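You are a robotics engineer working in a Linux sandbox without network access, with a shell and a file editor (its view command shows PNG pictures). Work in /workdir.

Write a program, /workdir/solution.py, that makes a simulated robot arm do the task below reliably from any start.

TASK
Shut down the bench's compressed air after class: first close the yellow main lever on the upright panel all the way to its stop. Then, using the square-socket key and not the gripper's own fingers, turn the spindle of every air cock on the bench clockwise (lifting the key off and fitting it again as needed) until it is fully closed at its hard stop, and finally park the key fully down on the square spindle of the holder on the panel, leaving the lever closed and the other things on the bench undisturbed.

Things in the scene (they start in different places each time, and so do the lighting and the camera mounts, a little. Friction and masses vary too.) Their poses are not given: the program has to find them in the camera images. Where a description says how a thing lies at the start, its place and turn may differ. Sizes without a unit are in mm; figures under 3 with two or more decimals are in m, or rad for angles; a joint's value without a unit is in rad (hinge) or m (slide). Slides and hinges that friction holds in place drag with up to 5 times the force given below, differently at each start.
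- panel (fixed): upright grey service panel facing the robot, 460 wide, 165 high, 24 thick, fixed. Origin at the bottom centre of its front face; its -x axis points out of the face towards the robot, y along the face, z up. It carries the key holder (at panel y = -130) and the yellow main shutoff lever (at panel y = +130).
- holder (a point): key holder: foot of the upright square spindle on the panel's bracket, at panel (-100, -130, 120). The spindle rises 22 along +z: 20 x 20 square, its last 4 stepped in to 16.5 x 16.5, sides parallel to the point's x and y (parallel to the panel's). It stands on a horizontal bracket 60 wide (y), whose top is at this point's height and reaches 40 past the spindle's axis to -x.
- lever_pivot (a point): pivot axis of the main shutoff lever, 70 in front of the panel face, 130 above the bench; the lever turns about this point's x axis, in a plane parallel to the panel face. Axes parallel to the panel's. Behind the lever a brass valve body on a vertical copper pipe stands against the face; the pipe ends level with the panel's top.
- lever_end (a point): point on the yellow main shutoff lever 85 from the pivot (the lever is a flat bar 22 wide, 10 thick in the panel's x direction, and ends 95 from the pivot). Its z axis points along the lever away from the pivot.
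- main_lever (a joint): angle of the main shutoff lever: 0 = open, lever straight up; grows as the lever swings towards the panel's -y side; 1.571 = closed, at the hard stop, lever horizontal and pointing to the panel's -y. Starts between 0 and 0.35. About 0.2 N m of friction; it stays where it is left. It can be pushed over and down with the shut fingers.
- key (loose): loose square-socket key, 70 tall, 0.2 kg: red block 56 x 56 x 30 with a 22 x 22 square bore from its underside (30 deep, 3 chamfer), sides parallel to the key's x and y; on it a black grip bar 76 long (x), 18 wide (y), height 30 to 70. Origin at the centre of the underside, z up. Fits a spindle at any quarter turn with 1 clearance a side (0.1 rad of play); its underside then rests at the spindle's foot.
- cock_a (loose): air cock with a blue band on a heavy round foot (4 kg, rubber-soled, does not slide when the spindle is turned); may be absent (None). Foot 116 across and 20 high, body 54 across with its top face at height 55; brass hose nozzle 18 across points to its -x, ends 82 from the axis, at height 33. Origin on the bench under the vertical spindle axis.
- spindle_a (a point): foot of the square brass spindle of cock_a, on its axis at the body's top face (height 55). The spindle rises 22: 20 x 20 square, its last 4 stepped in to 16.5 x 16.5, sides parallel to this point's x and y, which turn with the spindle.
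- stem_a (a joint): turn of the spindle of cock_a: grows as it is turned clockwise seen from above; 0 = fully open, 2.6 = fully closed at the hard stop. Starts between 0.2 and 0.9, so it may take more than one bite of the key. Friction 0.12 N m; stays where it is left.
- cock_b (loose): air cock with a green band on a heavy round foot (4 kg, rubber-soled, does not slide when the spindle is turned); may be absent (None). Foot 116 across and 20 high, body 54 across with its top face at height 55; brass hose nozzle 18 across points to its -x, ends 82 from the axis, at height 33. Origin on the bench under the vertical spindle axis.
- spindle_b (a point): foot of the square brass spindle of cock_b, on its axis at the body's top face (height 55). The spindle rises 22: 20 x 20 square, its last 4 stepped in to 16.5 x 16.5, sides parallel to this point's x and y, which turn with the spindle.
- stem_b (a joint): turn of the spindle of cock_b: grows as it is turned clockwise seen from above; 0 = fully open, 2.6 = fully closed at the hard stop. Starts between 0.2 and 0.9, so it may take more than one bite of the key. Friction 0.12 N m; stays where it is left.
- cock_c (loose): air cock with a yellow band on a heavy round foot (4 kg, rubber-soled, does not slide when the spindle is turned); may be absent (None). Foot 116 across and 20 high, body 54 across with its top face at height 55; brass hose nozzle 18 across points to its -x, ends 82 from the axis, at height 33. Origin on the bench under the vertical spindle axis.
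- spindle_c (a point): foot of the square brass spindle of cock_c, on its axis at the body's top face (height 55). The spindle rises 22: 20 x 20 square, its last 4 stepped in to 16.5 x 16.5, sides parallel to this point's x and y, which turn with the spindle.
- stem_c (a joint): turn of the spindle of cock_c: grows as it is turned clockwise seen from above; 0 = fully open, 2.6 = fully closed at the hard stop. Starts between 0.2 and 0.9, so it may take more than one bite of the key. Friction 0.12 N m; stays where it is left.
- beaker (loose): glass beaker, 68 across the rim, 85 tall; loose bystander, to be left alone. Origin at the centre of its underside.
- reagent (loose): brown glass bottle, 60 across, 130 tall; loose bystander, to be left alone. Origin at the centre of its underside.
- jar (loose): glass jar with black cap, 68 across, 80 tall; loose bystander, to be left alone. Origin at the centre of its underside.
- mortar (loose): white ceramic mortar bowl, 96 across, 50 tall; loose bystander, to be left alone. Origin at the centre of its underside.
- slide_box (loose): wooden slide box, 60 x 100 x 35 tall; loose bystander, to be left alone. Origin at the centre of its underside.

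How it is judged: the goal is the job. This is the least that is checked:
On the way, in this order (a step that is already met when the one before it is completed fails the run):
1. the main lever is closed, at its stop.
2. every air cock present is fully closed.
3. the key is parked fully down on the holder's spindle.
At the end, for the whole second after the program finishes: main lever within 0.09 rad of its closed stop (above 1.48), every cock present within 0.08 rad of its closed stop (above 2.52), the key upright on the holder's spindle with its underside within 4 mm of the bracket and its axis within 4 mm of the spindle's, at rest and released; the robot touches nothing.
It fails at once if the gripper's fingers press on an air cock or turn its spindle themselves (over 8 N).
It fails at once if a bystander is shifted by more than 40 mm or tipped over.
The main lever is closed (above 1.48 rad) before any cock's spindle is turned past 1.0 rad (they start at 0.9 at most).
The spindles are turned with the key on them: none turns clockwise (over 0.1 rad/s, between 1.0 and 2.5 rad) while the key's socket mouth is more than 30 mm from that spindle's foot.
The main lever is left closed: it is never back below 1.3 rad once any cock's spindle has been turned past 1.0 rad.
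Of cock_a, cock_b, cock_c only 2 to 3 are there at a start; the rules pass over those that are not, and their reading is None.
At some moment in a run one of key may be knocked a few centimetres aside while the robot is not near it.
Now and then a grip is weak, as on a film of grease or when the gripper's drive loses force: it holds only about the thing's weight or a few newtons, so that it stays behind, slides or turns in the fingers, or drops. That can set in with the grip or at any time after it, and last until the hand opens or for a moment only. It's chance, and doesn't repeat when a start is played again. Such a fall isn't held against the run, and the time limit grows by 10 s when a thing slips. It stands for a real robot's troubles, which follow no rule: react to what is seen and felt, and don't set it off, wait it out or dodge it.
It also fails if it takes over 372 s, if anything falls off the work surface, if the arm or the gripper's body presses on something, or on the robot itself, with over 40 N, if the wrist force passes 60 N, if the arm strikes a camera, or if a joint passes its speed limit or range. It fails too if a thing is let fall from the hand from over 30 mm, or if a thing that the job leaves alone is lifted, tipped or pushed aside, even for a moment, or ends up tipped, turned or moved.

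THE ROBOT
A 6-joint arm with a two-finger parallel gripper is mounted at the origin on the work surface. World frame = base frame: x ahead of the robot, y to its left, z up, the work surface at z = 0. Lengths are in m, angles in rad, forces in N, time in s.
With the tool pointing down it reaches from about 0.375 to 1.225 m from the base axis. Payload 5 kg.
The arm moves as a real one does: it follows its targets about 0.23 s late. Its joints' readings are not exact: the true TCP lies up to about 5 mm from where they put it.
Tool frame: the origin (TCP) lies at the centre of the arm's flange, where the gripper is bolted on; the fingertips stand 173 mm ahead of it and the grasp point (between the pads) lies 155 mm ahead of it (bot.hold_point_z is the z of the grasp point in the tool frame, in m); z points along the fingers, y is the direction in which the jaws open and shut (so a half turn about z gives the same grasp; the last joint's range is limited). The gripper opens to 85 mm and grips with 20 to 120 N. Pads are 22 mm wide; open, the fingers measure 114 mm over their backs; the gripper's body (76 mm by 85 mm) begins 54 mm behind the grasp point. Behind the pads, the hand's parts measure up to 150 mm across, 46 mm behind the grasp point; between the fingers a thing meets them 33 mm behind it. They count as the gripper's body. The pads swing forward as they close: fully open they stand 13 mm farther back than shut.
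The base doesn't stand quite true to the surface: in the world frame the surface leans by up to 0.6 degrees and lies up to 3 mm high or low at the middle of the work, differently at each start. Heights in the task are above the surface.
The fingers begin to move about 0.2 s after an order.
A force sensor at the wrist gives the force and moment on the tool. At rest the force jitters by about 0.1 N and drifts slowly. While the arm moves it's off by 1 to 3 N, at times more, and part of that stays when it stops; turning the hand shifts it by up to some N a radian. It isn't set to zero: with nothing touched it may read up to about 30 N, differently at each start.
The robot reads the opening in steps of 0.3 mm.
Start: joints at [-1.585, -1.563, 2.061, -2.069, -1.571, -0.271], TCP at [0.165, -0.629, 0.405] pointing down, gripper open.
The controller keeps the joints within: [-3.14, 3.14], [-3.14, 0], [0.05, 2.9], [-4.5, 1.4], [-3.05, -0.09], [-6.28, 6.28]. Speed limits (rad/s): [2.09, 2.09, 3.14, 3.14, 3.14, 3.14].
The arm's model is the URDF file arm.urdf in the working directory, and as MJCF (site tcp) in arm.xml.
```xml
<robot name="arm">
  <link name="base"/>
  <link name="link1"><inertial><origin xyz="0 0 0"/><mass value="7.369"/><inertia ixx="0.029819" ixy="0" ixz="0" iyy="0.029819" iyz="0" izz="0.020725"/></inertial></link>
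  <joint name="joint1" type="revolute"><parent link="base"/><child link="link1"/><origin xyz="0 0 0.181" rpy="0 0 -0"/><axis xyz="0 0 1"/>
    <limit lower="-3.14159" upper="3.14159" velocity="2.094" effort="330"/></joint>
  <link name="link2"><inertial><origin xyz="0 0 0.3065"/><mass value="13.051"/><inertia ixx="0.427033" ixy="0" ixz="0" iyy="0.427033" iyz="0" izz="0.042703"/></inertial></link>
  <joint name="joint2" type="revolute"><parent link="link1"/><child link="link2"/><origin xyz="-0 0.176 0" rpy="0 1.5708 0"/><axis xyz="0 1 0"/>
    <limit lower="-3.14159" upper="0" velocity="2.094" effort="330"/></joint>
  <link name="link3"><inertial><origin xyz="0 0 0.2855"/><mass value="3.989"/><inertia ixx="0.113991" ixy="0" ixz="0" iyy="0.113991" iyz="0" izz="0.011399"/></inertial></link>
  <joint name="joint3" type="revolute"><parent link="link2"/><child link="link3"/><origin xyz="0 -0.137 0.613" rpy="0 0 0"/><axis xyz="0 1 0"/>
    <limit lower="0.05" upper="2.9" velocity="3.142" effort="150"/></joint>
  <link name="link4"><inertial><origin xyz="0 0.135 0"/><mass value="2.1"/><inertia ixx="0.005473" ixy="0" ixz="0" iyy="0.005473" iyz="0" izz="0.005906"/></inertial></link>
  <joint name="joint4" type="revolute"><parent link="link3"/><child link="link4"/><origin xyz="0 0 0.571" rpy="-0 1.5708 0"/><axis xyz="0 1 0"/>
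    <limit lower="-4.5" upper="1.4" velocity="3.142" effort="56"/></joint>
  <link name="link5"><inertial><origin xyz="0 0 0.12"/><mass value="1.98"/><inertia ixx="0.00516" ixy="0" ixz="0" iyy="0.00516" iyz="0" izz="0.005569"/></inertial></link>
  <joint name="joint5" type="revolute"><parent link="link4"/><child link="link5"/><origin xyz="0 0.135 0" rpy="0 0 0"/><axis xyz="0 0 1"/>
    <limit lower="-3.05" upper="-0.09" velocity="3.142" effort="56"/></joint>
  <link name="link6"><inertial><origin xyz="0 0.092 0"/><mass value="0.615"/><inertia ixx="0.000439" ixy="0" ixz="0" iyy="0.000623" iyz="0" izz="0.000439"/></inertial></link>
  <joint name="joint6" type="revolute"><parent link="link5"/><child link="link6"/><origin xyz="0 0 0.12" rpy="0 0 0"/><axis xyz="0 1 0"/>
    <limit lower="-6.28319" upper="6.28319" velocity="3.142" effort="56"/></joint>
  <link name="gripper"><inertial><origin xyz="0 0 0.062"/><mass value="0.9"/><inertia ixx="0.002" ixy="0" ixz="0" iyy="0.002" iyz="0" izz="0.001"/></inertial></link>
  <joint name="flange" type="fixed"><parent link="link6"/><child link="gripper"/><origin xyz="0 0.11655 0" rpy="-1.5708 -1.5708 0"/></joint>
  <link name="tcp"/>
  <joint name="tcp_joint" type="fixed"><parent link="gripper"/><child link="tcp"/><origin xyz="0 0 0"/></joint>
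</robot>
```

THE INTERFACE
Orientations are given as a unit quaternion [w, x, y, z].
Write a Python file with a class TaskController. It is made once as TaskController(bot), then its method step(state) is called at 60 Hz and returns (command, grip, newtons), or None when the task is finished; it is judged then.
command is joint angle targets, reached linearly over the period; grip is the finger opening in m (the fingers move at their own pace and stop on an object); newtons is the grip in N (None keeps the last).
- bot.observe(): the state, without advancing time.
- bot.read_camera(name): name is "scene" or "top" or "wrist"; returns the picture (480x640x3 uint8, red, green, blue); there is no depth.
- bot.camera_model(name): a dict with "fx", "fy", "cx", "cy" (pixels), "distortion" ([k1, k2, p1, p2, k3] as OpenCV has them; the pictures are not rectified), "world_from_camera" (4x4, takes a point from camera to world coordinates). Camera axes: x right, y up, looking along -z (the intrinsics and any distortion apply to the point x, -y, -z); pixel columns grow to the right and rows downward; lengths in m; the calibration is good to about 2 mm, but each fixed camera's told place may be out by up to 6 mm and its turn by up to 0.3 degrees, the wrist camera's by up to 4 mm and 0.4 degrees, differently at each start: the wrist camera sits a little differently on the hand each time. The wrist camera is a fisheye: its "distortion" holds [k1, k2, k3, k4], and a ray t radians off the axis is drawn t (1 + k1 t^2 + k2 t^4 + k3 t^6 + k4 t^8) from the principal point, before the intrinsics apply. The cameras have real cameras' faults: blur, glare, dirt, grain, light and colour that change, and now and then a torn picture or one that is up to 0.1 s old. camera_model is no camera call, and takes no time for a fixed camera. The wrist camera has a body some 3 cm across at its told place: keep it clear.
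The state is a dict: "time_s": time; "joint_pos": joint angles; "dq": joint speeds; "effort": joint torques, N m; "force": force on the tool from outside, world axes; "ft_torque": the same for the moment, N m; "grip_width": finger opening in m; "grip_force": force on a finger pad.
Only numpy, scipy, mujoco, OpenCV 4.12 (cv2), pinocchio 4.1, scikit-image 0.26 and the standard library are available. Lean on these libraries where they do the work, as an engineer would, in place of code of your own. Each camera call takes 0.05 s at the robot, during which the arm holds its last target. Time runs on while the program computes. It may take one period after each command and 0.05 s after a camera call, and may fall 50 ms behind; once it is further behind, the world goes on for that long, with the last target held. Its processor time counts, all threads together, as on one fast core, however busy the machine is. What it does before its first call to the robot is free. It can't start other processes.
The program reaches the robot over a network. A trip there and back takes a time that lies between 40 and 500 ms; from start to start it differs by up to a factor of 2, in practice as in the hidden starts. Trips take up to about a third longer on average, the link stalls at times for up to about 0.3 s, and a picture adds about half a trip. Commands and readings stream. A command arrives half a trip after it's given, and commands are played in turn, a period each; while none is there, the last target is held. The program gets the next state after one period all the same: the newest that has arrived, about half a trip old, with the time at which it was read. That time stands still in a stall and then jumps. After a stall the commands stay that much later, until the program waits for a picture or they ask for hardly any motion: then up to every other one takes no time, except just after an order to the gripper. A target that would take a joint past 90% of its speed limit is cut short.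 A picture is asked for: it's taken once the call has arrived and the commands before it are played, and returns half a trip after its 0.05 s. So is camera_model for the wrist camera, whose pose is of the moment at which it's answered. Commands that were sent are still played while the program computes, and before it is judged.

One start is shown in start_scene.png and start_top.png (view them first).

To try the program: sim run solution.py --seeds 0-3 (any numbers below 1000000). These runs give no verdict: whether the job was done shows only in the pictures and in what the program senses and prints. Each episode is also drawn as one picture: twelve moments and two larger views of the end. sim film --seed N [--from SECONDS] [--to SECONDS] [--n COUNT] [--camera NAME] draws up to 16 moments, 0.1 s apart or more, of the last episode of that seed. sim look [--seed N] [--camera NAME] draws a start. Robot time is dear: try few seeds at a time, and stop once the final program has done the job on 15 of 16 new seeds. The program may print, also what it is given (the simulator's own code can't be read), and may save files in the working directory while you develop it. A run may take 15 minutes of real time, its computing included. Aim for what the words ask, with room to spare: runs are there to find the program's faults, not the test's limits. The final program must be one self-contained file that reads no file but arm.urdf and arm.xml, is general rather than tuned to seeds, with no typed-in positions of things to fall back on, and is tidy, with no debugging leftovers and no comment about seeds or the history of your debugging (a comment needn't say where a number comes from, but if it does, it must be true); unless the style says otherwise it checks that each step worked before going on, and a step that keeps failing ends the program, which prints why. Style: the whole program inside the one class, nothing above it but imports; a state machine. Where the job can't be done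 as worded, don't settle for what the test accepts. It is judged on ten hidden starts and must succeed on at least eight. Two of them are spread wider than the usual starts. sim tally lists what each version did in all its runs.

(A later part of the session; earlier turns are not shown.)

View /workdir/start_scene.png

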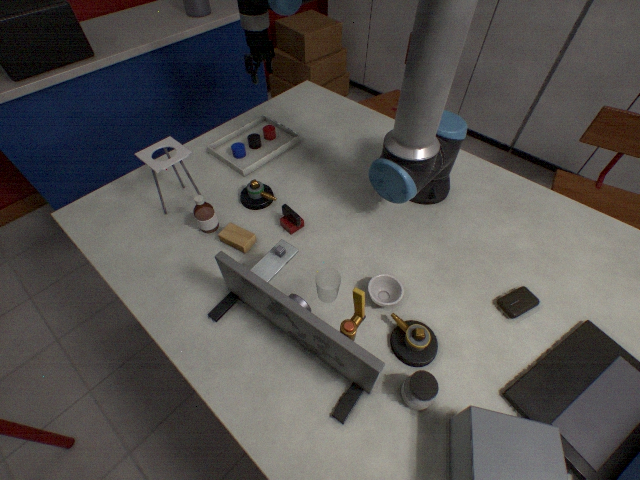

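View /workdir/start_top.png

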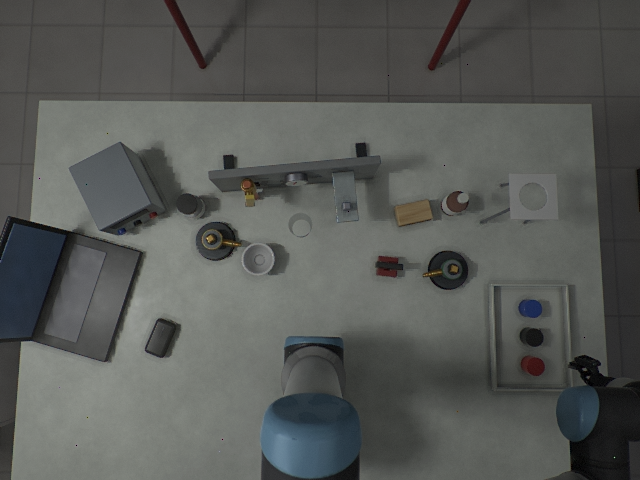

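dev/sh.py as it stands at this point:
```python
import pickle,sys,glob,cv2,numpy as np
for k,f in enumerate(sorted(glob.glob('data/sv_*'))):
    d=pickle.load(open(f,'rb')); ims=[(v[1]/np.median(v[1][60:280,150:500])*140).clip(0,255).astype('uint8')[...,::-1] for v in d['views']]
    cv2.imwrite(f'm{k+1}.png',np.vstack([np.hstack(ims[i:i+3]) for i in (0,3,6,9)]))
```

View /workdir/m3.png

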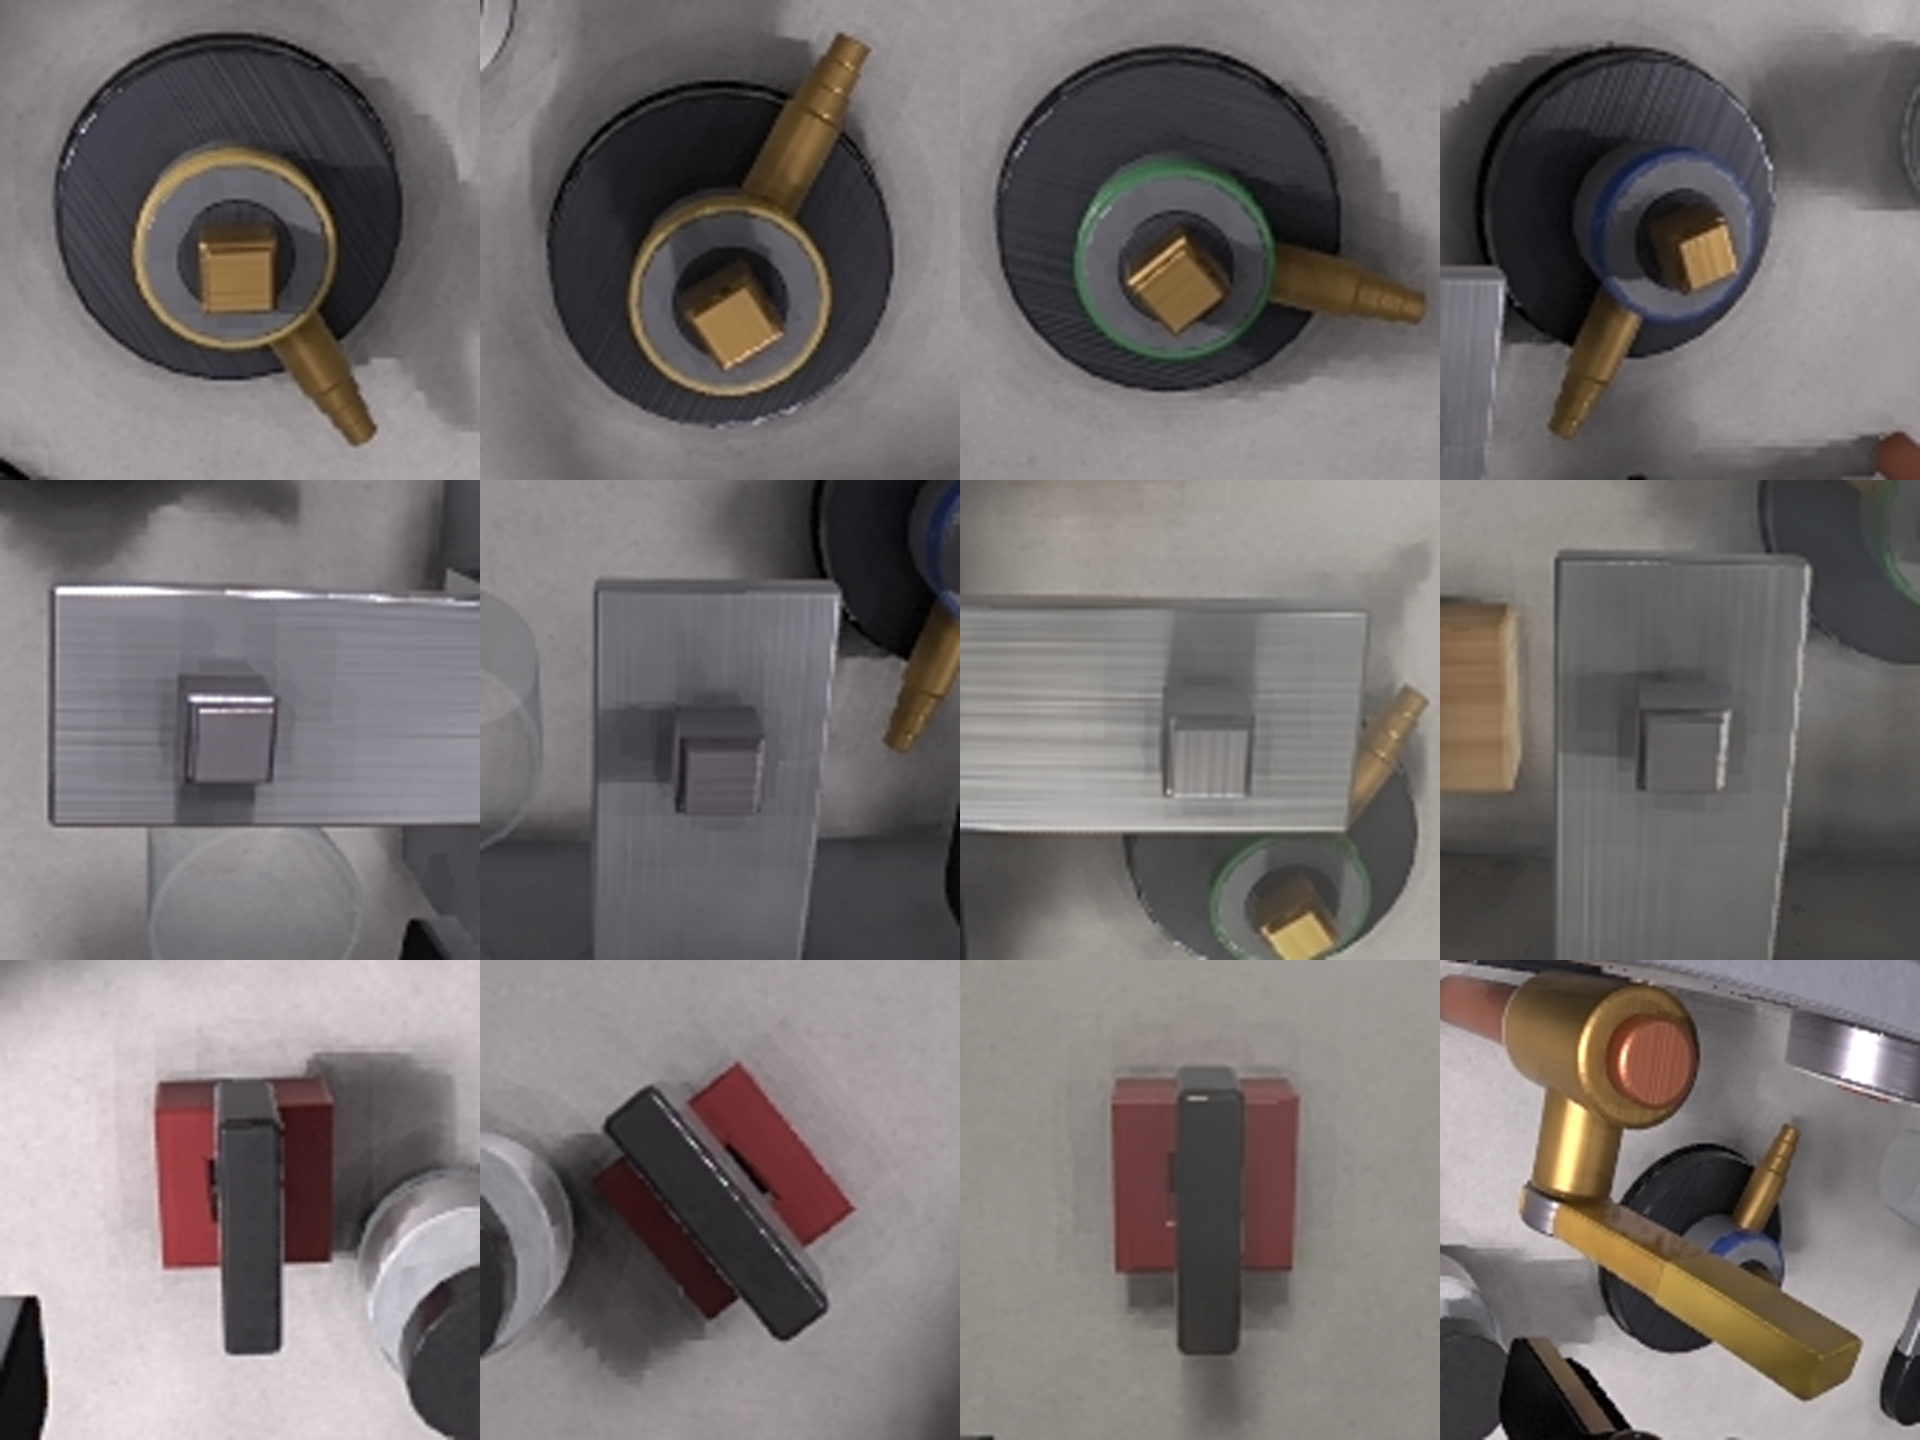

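```bash
cd /workdir; cat > dev/vis.py <<'E'
import cv2
import numpy as np
from scipy.optimize import least_squares
from scipy.spatial.transform import Rotation
from types import SimpleNamespace as Record


class Vision:
    # ------------------------------------------------------------------ shapes

    @staticmethod
    def frame(position=(0, 0, 0), rotvec=(0, 0, 0)):
        T = np.eye(4)
        T[:3, :3] = cv2.Rodrigues(np.array(rotvec, float))[0]
        T[:3, 3] = position
        return T

    @staticmethod
    def apply(T, points):
        return points @ T[:3, :3].T + T[:3, 3]

    def pose_matrix(self, pose):
        """A pose is x, y, z, yaw, two tilts about the thing's own axes, and its joints' angles."""
        return self.frame(pose[:3], (0, 0, pose[3])) @ self.frame(rotvec=(pose[4], pose[5], 0))

    def prism(self, outline, z0, z1, cue, place=None, joint=None):
        """Convex solid on an anticlockwise outline; cue names the channel that shows its rim."""
        n = len(outline)
        i, j = np.arange(n), np.roll(np.arange(n), -1)
        place = np.eye(4) if place is None else place
        corners = self.apply(place, np.r_[np.c_[outline, np.full(n, z0)], np.c_[outline, np.full(n, z1)]])
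        side = outline[j] - outline[i]
        side /= np.linalg.norm(side, axis=1, keepdims=True)
        normals = np.r_[np.c_[side[:, 1], -side[:, 0], np.zeros(n)], [[0, 0, -1], [0, 0, 1]]] @ place[:3, :3].T
        offsets = np.sum(normals * corners[np.r_[i, 0, n]], axis=1)
        starts, ends = corners[np.r_[i, i + n, j]], corners[np.r_[j, j + n, j + n]]
        faces = np.c_[np.r_[i, i, i], np.r_[np.full(n, n), np.full(n, n + 1), j]]
        lengths = np.linalg.norm(ends - starts, axis=1)
        counts = np.clip(np.round(lengths / 0.003), 1, 60).astype(int)
        edge = np.repeat(np.arange(3 * n), counts)
        along = np.concatenate([(np.arange(c) + 1) / (c + 1) for c in counts])[:, None]
        return Record(normals=normals, offsets=offsets, faces=faces[edge], cue=cue, joint=joint,
                      points=starts[edge] + along * (ends - starts)[edge],
                      tangents=((ends - starts) / lengths[:, None])[edge], middle=corners.mean(0))

    def box(self, x0, x1, y0, y1, z0, z1, cue=None, joint=None):
        return self.prism(np.array([[x0, y0], [x1, y0], [x1, y1], [x0, y1]]), z0, z1, cue, joint=joint)

    def cylinder(self, radius, z0, z1, cue=None, place=None, sides=48):
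        angles = np.arange(sides) * 2 * np.pi / sides
        return self.prism(radius * np.c_[np.cos(angles), np.sin(angles)], z0, z1, cue, place)

    def square_spindle(self, x, y, z, cue, joint=None):
        return [self.box(x - h, x + h, y - h, y + h, z + z0, z + z1, cue, joint)
                for h, z0, z1 in ((0.010, 0.0, 0.018), (0.00825, 0.018, 0.022))]

    def build_shapes(self):
        """A joint is (origin, axis): the part turns about it by the pose's last number."""
        stem = (np.zeros(3), np.array([0, 0, -1.0]))
        along_nozzle = self.frame((0, 0, 0.033), (0, -np.pi / 2, 0))
        self.cock_shape = [self.cylinder(0.058, 0.0, 0.020, 'dark'), self.cylinder(0.028, 0.020, 0.055),
                           self.cylinder(0.009, 0.028, 0.062, 'brass', along_nozzle, 12),
                           self.cylinder(0.0065, 0.062, 0.082, 'brass', along_nozzle, 12),
                           *self.square_spindle(0, 0, 0.055, 'brass', stem)]
        self.key_shape = [self.box(-0.028, 0.028, -0.028, 0.028, 0.0, 0.030, 'red'),
                          self.box(-0.038, 0.038, -0.009, 0.009, 0.030, 0.070, 'any')]
        self.panel_shape = [self.box(0.0, 0.024, -0.23, 0.23, 0.0, 0.165, 'any'),
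                            self.box(-0.14, 0.0, -0.16, -0.10, 0.120 - self.TH, 0.120, 'any'),
                            *self.square_spindle(-0.1, -0.13, 0.120, 'any'),
                            self.box(-0.005, 0.005, -0.011, 0.011, 0.02, 0.095, 'brass',
                                     (np.array([-0.07, 0.13, 0.13]), np.array([1.0, 0, 0])))]
    TH = 0.012

    def part_matrix(self, part, pose):
        T = self.pose_matrix(pose)
        return T if part.joint is None else T @ self.frame(part.joint[0], part.joint[1] * pose[6])

    def hand_shape(self, width):
        """Generous boxes round the palm and the fingers, in the tool frame."""
        half = width / 2
        tip = 0.175 - 0.013 * (width / 0.085) ** 2
        parts = [self.box(-0.04, 0.04, -0.08, 0.08, 0.0, 0.1)]
        for sign in (1, -1):
            parts.append(self.box(-0.012, 0.012, *sorted((sign * half, sign * (half + 0.012))), 0.1, tip))
            parts.append(self.box(-0.021, 0.021, *sorted((sign * half, sign * (half + 0.04))), 0.08, tip - 0.035))
        return parts

    # ------------------------------------------------------------------ pictures

    @staticmethod
    def project(lens, points):
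        """Pixels of points given in the camera's frame."""
        x, y, z = points[..., 0], -points[..., 1], -points[..., 2]
        k = lens['distortion']
        if len(k) == 4:
            r = np.hypot(x, y) + 1e-12
            t = np.arctan2(r, z)
            t2 = t * t
            scale = t * (1 + t2 * (k[0] + t2 * (k[1] + t2 * (k[2] + t2 * k[3])))) / r
            x, y = x * scale, y * scale
        else:
            x, y = x / z, y / z
            r2 = x * x + y * y
            radial = 1 + r2 * (k[0] + r2 * (k[1] + r2 * k[4]))
            x, y = (x * radial + 2 * k[2] * x * y + k[3] * (r2 + 2 * x * x),
                    y * radial + 2 * k[3] * x * y + k[2] * (r2 + 2 * y * y))
        return np.stack([lens['fx'] * x + lens['cx'], lens['fy'] * y + lens['cy']], -1)

    @staticmethod
    def balance(picture):
        """Scale each colour so that the bench, which fills most of the picture, reads 1."""
        picture = picture.astype(np.float32)
        patch = picture[40:300:4, 100:540:4].reshape(-1, 3)
        brightness = patch.sum(1)
        bench = patch[brightness >= np.median(brightness)]
        return cv2.GaussianBlur(picture / np.maximum(np.median(bench, 0), 1), (0, 0), 0.7)

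    def make_view(self, picture, tool, width):
        image = self.balance(picture)
        r, g, b = cv2.split(image)
        grey = np.sqrt((r + g + b) / 3 + 0.02)
        channels = {'dark': -grey, 'brass': 0.7 * (r - b) / (r + b + 0.3),
                    'red': 0.7 * (r - np.maximum(g, b)) / (r + g + 0.3)}
        slopes = {name: cv2.merge([cv2.Sobel(c, -1, 1, 0, scale=1 / 8), cv2.Sobel(c, -1, 0, 1, scale=1 / 8)])
                  for name, c in channels.items()}
        return Record(image=image, slopes=slopes, tool=tool, lens=self.wrist_lens, hand=self.hand_shape(width))

    def camera_pose(self, view, mount=None):
        mount = self.mount_error if mount is None else mount
        return view.tool @ self.told_mount @ self.frame(mount[:3], mount[3:])

    # ------------------------------------------------------------------ outline fitting

    def hidden_by(self, solid, T, points, eye):
        inverse = np.linalg.inv(T)
        start = self.apply(inverse, points)
        gap = solid.offsets - 0.0002 - start @ solid.normals.T
        rate = (self.apply(inverse, eye) - start) @ solid.normals.T
        t = gap / np.where(np.abs(rate) < 1e-12, 1e-12, rate)
        return np.where(rate < 0, t, 0).max(1) < np.where(rate >= 0, t, 1).min(1)

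    def outline(self, shape, pose, view):
        """Visible rim points of each part: (part, points on it, pixels, outward normals)."""
        camera = self.camera_pose(view)
        eye, to_camera = camera[:3, 3], np.linalg.inv(camera)
        solids = [(part, self.part_matrix(part, pose)) for part in shape]
        rims = []
        for part, T in solids:
            if part.cue is None:
                continue
            facing = part.normals @ self.apply(np.linalg.inv(T), eye) > part.offsets
            rim = facing[part.faces[:, 0]] != facing[part.faces[:, 1]]
            points, M = part.points[rim], to_camera @ T
            pixels = self.project(view.lens, self.apply(M, points))
            along = self.project(view.lens, self.apply(M, points + 1e-4 * part.tangents[rim])) - pixels
            inward = self.project(view.lens, self.apply(M, points + 1e-3 * (part.middle - points))) - pixels
            normals = np.c_[along[:, 1], -along[:, 0]] / (np.linalg.norm(along, axis=1, keepdims=True) + 1e-12)
            normals *= -np.sign(np.sum(normals * inward, axis=1, keepdims=True))
            seen = np.hypot(*((pixels - (320, 240)) / (270, 230)).T) < 1
            world = self.apply(T, points)
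            for solid, S in solids + [(solid, view.tool) for solid in view.hand]:
                if solid is not part:
                    seen &= ~self.hidden_by(solid, S, world, eye)
            if seen.any():
                rims.append((part, points[seen], pixels[seen], normals[seen]))
        return rims

    @staticmethod
    def contrast(view, cue, pixels, normals):
        """Edge strength at pixels (points x samples x 2) across the points' normals."""
        def across(name):
            slope = cv2.remap(view.slopes[name], pixels.astype(np.float32), None, cv2.INTER_LINEAR)
            return -(slope[..., 0] * normals[:, :1] + slope[..., 1] * normals[:, 1:])
        if cue == 'any':
            return np.hypot(across('dark'), across('red'))
        return np.maximum(across(cue), 0)

    def best_shift(self, view, rims, reach):
        """The shift in the picture that lays the outline on edges best, and its score (0 to 1)."""
        steps = np.arange(-reach, reach + 0.1, 1.5) if reach else np.zeros(1)
        shifts = np.stack(np.meshgrid(steps, steps), -1).reshape(-1, 2)
        total, weight = np.zeros(len(shifts)), 1e-9
        for part, _, pixels, normals in rims:
            strength = self.contrast(view, part.cue, pixels[:, None] + shifts, normals)
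            total += np.sqrt(len(pixels)) * np.mean(strength / (strength + 0.02), axis=0)
            weight += np.sqrt(len(pixels))
        return shifts[total.argmax()], total.max() / weight

    def match(self, thing, view, reach, band):
        """Pair each rim point with the nearest strong edge: (part, points, normals, edge places, weights)."""
        rims = self.outline(thing.shape, thing.pose, view)
        shift = self.best_shift(view, rims, reach)[0] if reach else 0
        steps = np.arange(-band, band + 0.1, 0.25)
        pairs = []
        for part, points, pixels, normals in rims:
            pixels = pixels + shift
            strength = self.contrast(view, part.cue, pixels[:, None] + steps[:, None] * normals[:, None], normals)
            strength = cv2.GaussianBlur(strength, (7, 1), 2)
            peak = np.zeros_like(strength)
            peak[:, 1:-1] = strength[:, 1:-1] * ((strength[:, 1:-1] >= strength[:, :-2]) & (strength[:, 1:-1] > strength[:, 2:]))
            best = np.argmax(peak * np.exp(-(steps / band) ** 2), axis=1)
            found = peak[np.arange(len(best)), best]
            weights = np.where(found > 0.006, found / (found + 0.015), 0)
            pairs.append((part, points, normals, np.sum(pixels * normals, axis=1) + steps[best], weights))
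        return pairs

    def misfit(self, pose, view, pairs, mount):
        to_camera = np.linalg.inv(self.camera_pose(view, mount))
        points = np.concatenate([self.apply(to_camera @ self.part_matrix(p[0], pose), p[1]) for p in pairs])
        normals, places = (np.concatenate([p[i] for p in pairs]) for i in (2, 3))
        return np.sum(self.project(view.lens, points) * normals, axis=1) - places

    def fit(self, things, schedule, calibrate=False):
        """Refine the things' poses, and the camera's mount if asked, on all their views."""
        for reach, band in schedule:
            sets = [(i, view, pairs) for i, thing in enumerate(things) for view in thing.views
                    if (pairs := self.match(thing, view, reach, band))]
            if not sets:
                break
            weights = np.concatenate([p[4] for _, _, pairs in sets for p in pairs])
            spread = np.concatenate([thing.spread for thing in things] + [self.MOUNT_SPREAD])
            prior = np.concatenate([thing.guess for thing in things] + [np.zeros(6)])
            values = np.concatenate([thing.pose for thing in things] + [self.mount_error])
            free = np.flatnonzero(spread[:len(spread) if calibrate else -6] > 0)

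            def residuals(x):
                values[free] = prior[free] + x * spread[free]
                errors = np.concatenate([self.misfit(values[7 * i:7 * i + 7], view, pairs, values[-6:])
                                         for i, view, pairs in sets])
                return np.r_[0.6 * weights * np.sign(errors) * np.sqrt(np.log1p((errors / (band / 3)) ** 2)), x]

            x = (values - prior)[free] / spread[free]
            residuals(least_squares(residuals, x, max_nfev=6, x_scale='jac').x)
            for i, thing in enumerate(things):
                thing.pose = values[7 * i:7 * i + 7].copy()
            self.mount_error = values[-6:].copy()

    MOUNT_SPREAD = np.array([0.003] * 3 + [0.005] * 3)

    def support(self, thing, view, parts=None):
        """Share of the thing's visible rim that lies on an edge in the view."""
        pairs = [p for p in self.match(thing, view, 0, 3) if parts is None or any(p[0] is q for q in parts)]
        if not pairs:
            return 0.0
        errors = self.misfit(thing.pose, view, pairs, None)
        return np.mean((np.abs(errors) < 1.5) & (np.concatenate([p[4] for p in pairs]) > 0.35))

    def scan(self, thing, index, angles, parts, keep=None):
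        """Set one angle of the pose to the value at which the given parts lie on edges best."""
        scores = []
        for angle in angles:
            thing.pose[index] = angle
            scores.append(sum(self.best_shift(view, self.outline(parts, thing.pose, view), 1.5)[1]
                              for view in thing.views))
        thing.pose[index] = thing.guess[index] = angles[np.argmax(scores)]

    @staticmethod
    def thing(shape, pose, spread):
        pose = np.array(pose, float)
        return Record(shape=shape, pose=pose, guess=pose.copy(), spread=np.array(spread, float), views=[])
E
cat > dev/t1.py <<'E'
import sys,glob,pickle,time; sys.path.insert(0,'dev')
from vis import *
cv2.setNumThreads(1)
np.set_printoptions(precision=4,suppress=True,linewidth=200)
def draw(V,t,v,r=80,S=4):
    im=cv2.resize((v.image*170).clip(0,255).astype('uint8')[...,::-1],None,fx=S,fy=S,interpolation=cv2.INTER_CUBIC); P=[]
    for _,_,px,n in V.outline(t.shape,t.pose,v):
        for p in px: cv2.circle(im,tuple(((p+.5)*S-.5).round().astype(int)),1,(0,255,0),-1); P.append(p)
    c=(np.median(P,0)*S).astype(int) if P else (1280,960)
    return cv2.resize(cv2.getRectSubPix(im,(2*r*S,2*r*S),tuple(map(float,c))),(480,480),interpolation=cv2.INTER_AREA)
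if __name__=='__main__':
  for k,f in enumerate(sorted(glob.glob('data/sv_*'))):
    d=pickle.load(open(f,'rb')); V=Vision(); V.build_shapes(); v=d['views'][0]; V.wrist_lens=v[2]; V.told_mount=np.linalg.inv(v[3])@v[2]['world_from_camera']; V.mount_error=np.zeros(6)
    W=lambda tag:[V.make_view(v[1],v[3],.085) for v in d['views'] if v[0] in tag]
    t0=time.time()
    P=V.thing(V.panel_shape,[*d['P'][:2],0,d['P'][2],0,0,.17],[.03,.03,.005,.05,.007,.007,.2]); P.views=W(('holder','lever'))
    V.fit([P],[(36,5),(9,4)]); print(P.pose,time.time()-t0)
    V.scan(P,6,np.arange(-.05,1.65,.05),V.panel_shape[-1:]); V.fit([P],[(6,4),(0,3),(0,2)],True); print(P.pose,V.mount_error,time.time()-t0)
    Cs=[]
    for i in range(2):
        C=V.thing(V.cock_shape[:1],[*d['C'][i][:2],0,0,0,0,0],[.02,.02,.005,0,.007,.007,0]); C.views=W((f'cock{i}',)); V.fit([C],[(24,4),(0,3)])
        C.shape=V.cock_shape; V.scan(C,3,np.arange(0,6.28,.1),V.cock_shape[2:4]); V.scan(C,6,np.arange(-.2,1.37,.06),V.cock_shape[4:]); C.spread[[3,6]]=.2
        V.fit([C],[(0,3),(0,2)]); Cs.append(C); print(C.pose,time.time()-t0)
    K=V.thing(V.key_shape,[*d['K'][:2],0,d['K'][2],0,0,0],[.02,.02,.005,.2,.007,.007,0]); K.views=W(('key',)); V.fit([K],[(24,5),(6,4),(0,3),(0,2)]); print(K.pose,time.time()-t0)
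    V.fit([P,*Cs,K],[(0,2),(0,2)],True); print('mount',V.mount_error,time.time()-t0)
    ims=[]
    for t in [P,*Cs,K]:
        print(t.pose,[round(V.support(t,v),2) for v in t.views]); ims+=[draw(V,t,v,160 if t is P else 60) for v in t.views]
        for v in t.views:
            u=V.thing(t.shape,t.pose,t.spread*[1,1,0,1,0,0,1]); u.views=[v]; V.fit([u],[(0,2),(0,2)]); print('    ',u.pose-t.pose)
    cv2.imwrite(f'm{k+1}.png',np.vstack([np.hstack(ims[i:i+4]) for i in (0,4,8)]))
E
OMP_NUM_THREADS=1 python dev/t1.py
```

View /workdir/m1.png

```text
[ 0.6327  0.1334  0.0028 -0.0552  0.0074  0.0004  0.2467] 0.40038323402404785
[ 0.6313  0.1354  0.0004 -0.0408  0.0079 -0.0009  0.2221] [-0.0002 -0.0009 -0.0005  0.0076  0.0011  0.0161] 0.8290410041809082
[ 0.5682 -0.2637 -0.01    0.821   0.0004  0.0083  0.584 ] 1.2012224197387695
[ 0.3988 -0.1911 -0.0121  1.5746  0.0011  0.0045  0.6416] 1.4507825374603271
[ 0.5092  0.3537 -0.0013  0.0529  0.0006 -0.0001  0.    ] 1.5459980964660645
mount [-0.0004 -0.0013  0.0027  0.0039 -0.0011  0.0161] 2.5591423511505127
[ 0.6314  0.1361  0.0045 -0.0405  0.0131 -0.0013  0.2048] [np.float64(0.78), np.float64(0.75), np.float64(0.83), np.float64(0.83), np.float64(0.87)]
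     [-0.0001  0.0001  0.      0.0024  0.      0.      0.    ]
     [0.0005 0.0008 0.     0.0057 0.     0.     0.0439]
     [-0.0003 -0.      0.     -0.0007  0.      0.      0.    ]
     [-0.0021  0.0016  0.      0.0118  0.      0.     -0.01  ]
     [ 0.0002 -0.0001  0.     -0.0015  0.      0.      0.0059]
[ 0.5681 -0.2639 -0.0054  0.8285  0.0004  0.0091  0.5762] [np.float64(0.75), np.float64(0.79), np.float64(0.74)]
     [-0.0002 -0.0001  0.      0.0238  0.      0.      0.0231]
     [-0.      0.0003  0.     -0.0005  0.      0.     -0.0196]
     [ 0.0001 -0.0003  0.     -0.0083  0.      0.     -0.0787]
[ 0.3985 -0.1912 -0.0078  1.5622  0.0007  0.0034  0.5951] [np.float64(0.7), np.float64(0.72)]
     [-0.0001 -0.0001  0.      0.0124  0.      0.     -0.0217]
     [ 0.      0.0002  0.     -0.0135  0.      0.     -0.0506]
[0.5071 0.3533 0.0006 0.0532 0.0001 0.0002 0.    ] [np.float64(0.65), np.float64(0.61)]
     [-0.0029  0.      0.      0.0013  0.      0.      0.    ]
     [-0.0023 -0.0003  0.     -0.0061  0.      0.      0.    ]
[ 0.7004 -0.0163  0.0022  0.0757  0.0012 -0.0057  0.2218] 0.3063483238220215
[ 0.6982 -0.0152  0.0004  0.0971  0.0117 -0.0122  0.148 ] [-0.0004  0.0032  0.001   0.0026  0.0061  0.0173] 0.6693463325500488
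[ 0.4344 -0.363  -0.0116  3.5891  0.0005  0.0006  0.7476] 1.023880958557129
[ 0.562  -0.0653 -0.0096  1.1091  0.0001  0.0031  0.3799] 1.26373291015625
[ 0.3676  0.317  -0.0016  1.2331 -0.0035 -0.0021  0.    ] 1.3593637943267822
mount [-0.0011  0.0022  0.0039  0.0016  0.0021  0.0175] 2.370342969894409
[ 0.6985 -0.0146  0.0042  0.0974  0.0142 -0.0158  0.1486] [np.float64(0.72), np.float64(0.81), np.float64(0.87), np.float64(0.76), np.float64(0.77)]
     [-0.0001 -0.0005  0.      0.0017  0.      0.      0.    ]
     [ 0.0012  0.      0.     -0.0009  0.      0.     -0.0386]
     [ 0.0001 -0.0001  0.     -0.0025  0.      0.      0.    ]
     [-0.0014  0.0008  0.      0.0073  0.      0.      0.024 ]
     [-0.0016 -0.0001  0.     -0.0045  0.      0.     -0.0399]
[ 0.4345 -0.363  -0.008   3.5838  0.0011  0.0004  0.7261] [np.float64(0.79), np.float64(0.69), np.float64(0.65)]
     [-0.      0.0001  0.     -0.0061  0.      0.     -0.0064]
     [-0.0001  0.0002  0.      0.0115  0.      0.     -0.0289]
     [ 0.0002 -0.0002  0.      0.001   0.      0.     -0.0846]
[ 0.5619 -0.0657 -0.0059  1.109   0.0003 -0.0002  0.3763] [np.float64(0.68), np.float64(0.8)]
     [-0.     -0.0001  0.     -0.0034  0.      0.     -0.0109]
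     [ 0.      0.      0.      0.0011  0.      0.     -0.0036]
[ 0.3676  0.3168  0.0015  1.2337 -0.0024 -0.0009  0.    ] [np.float64(0.9), np.float64(0.83)]
     [-0.0001 -0.0001  0.      0.0107  0.      0.      0.    ]
     [ 0.0003  0.0005  0.     -0.0088  0.      0.      0.    ]
```

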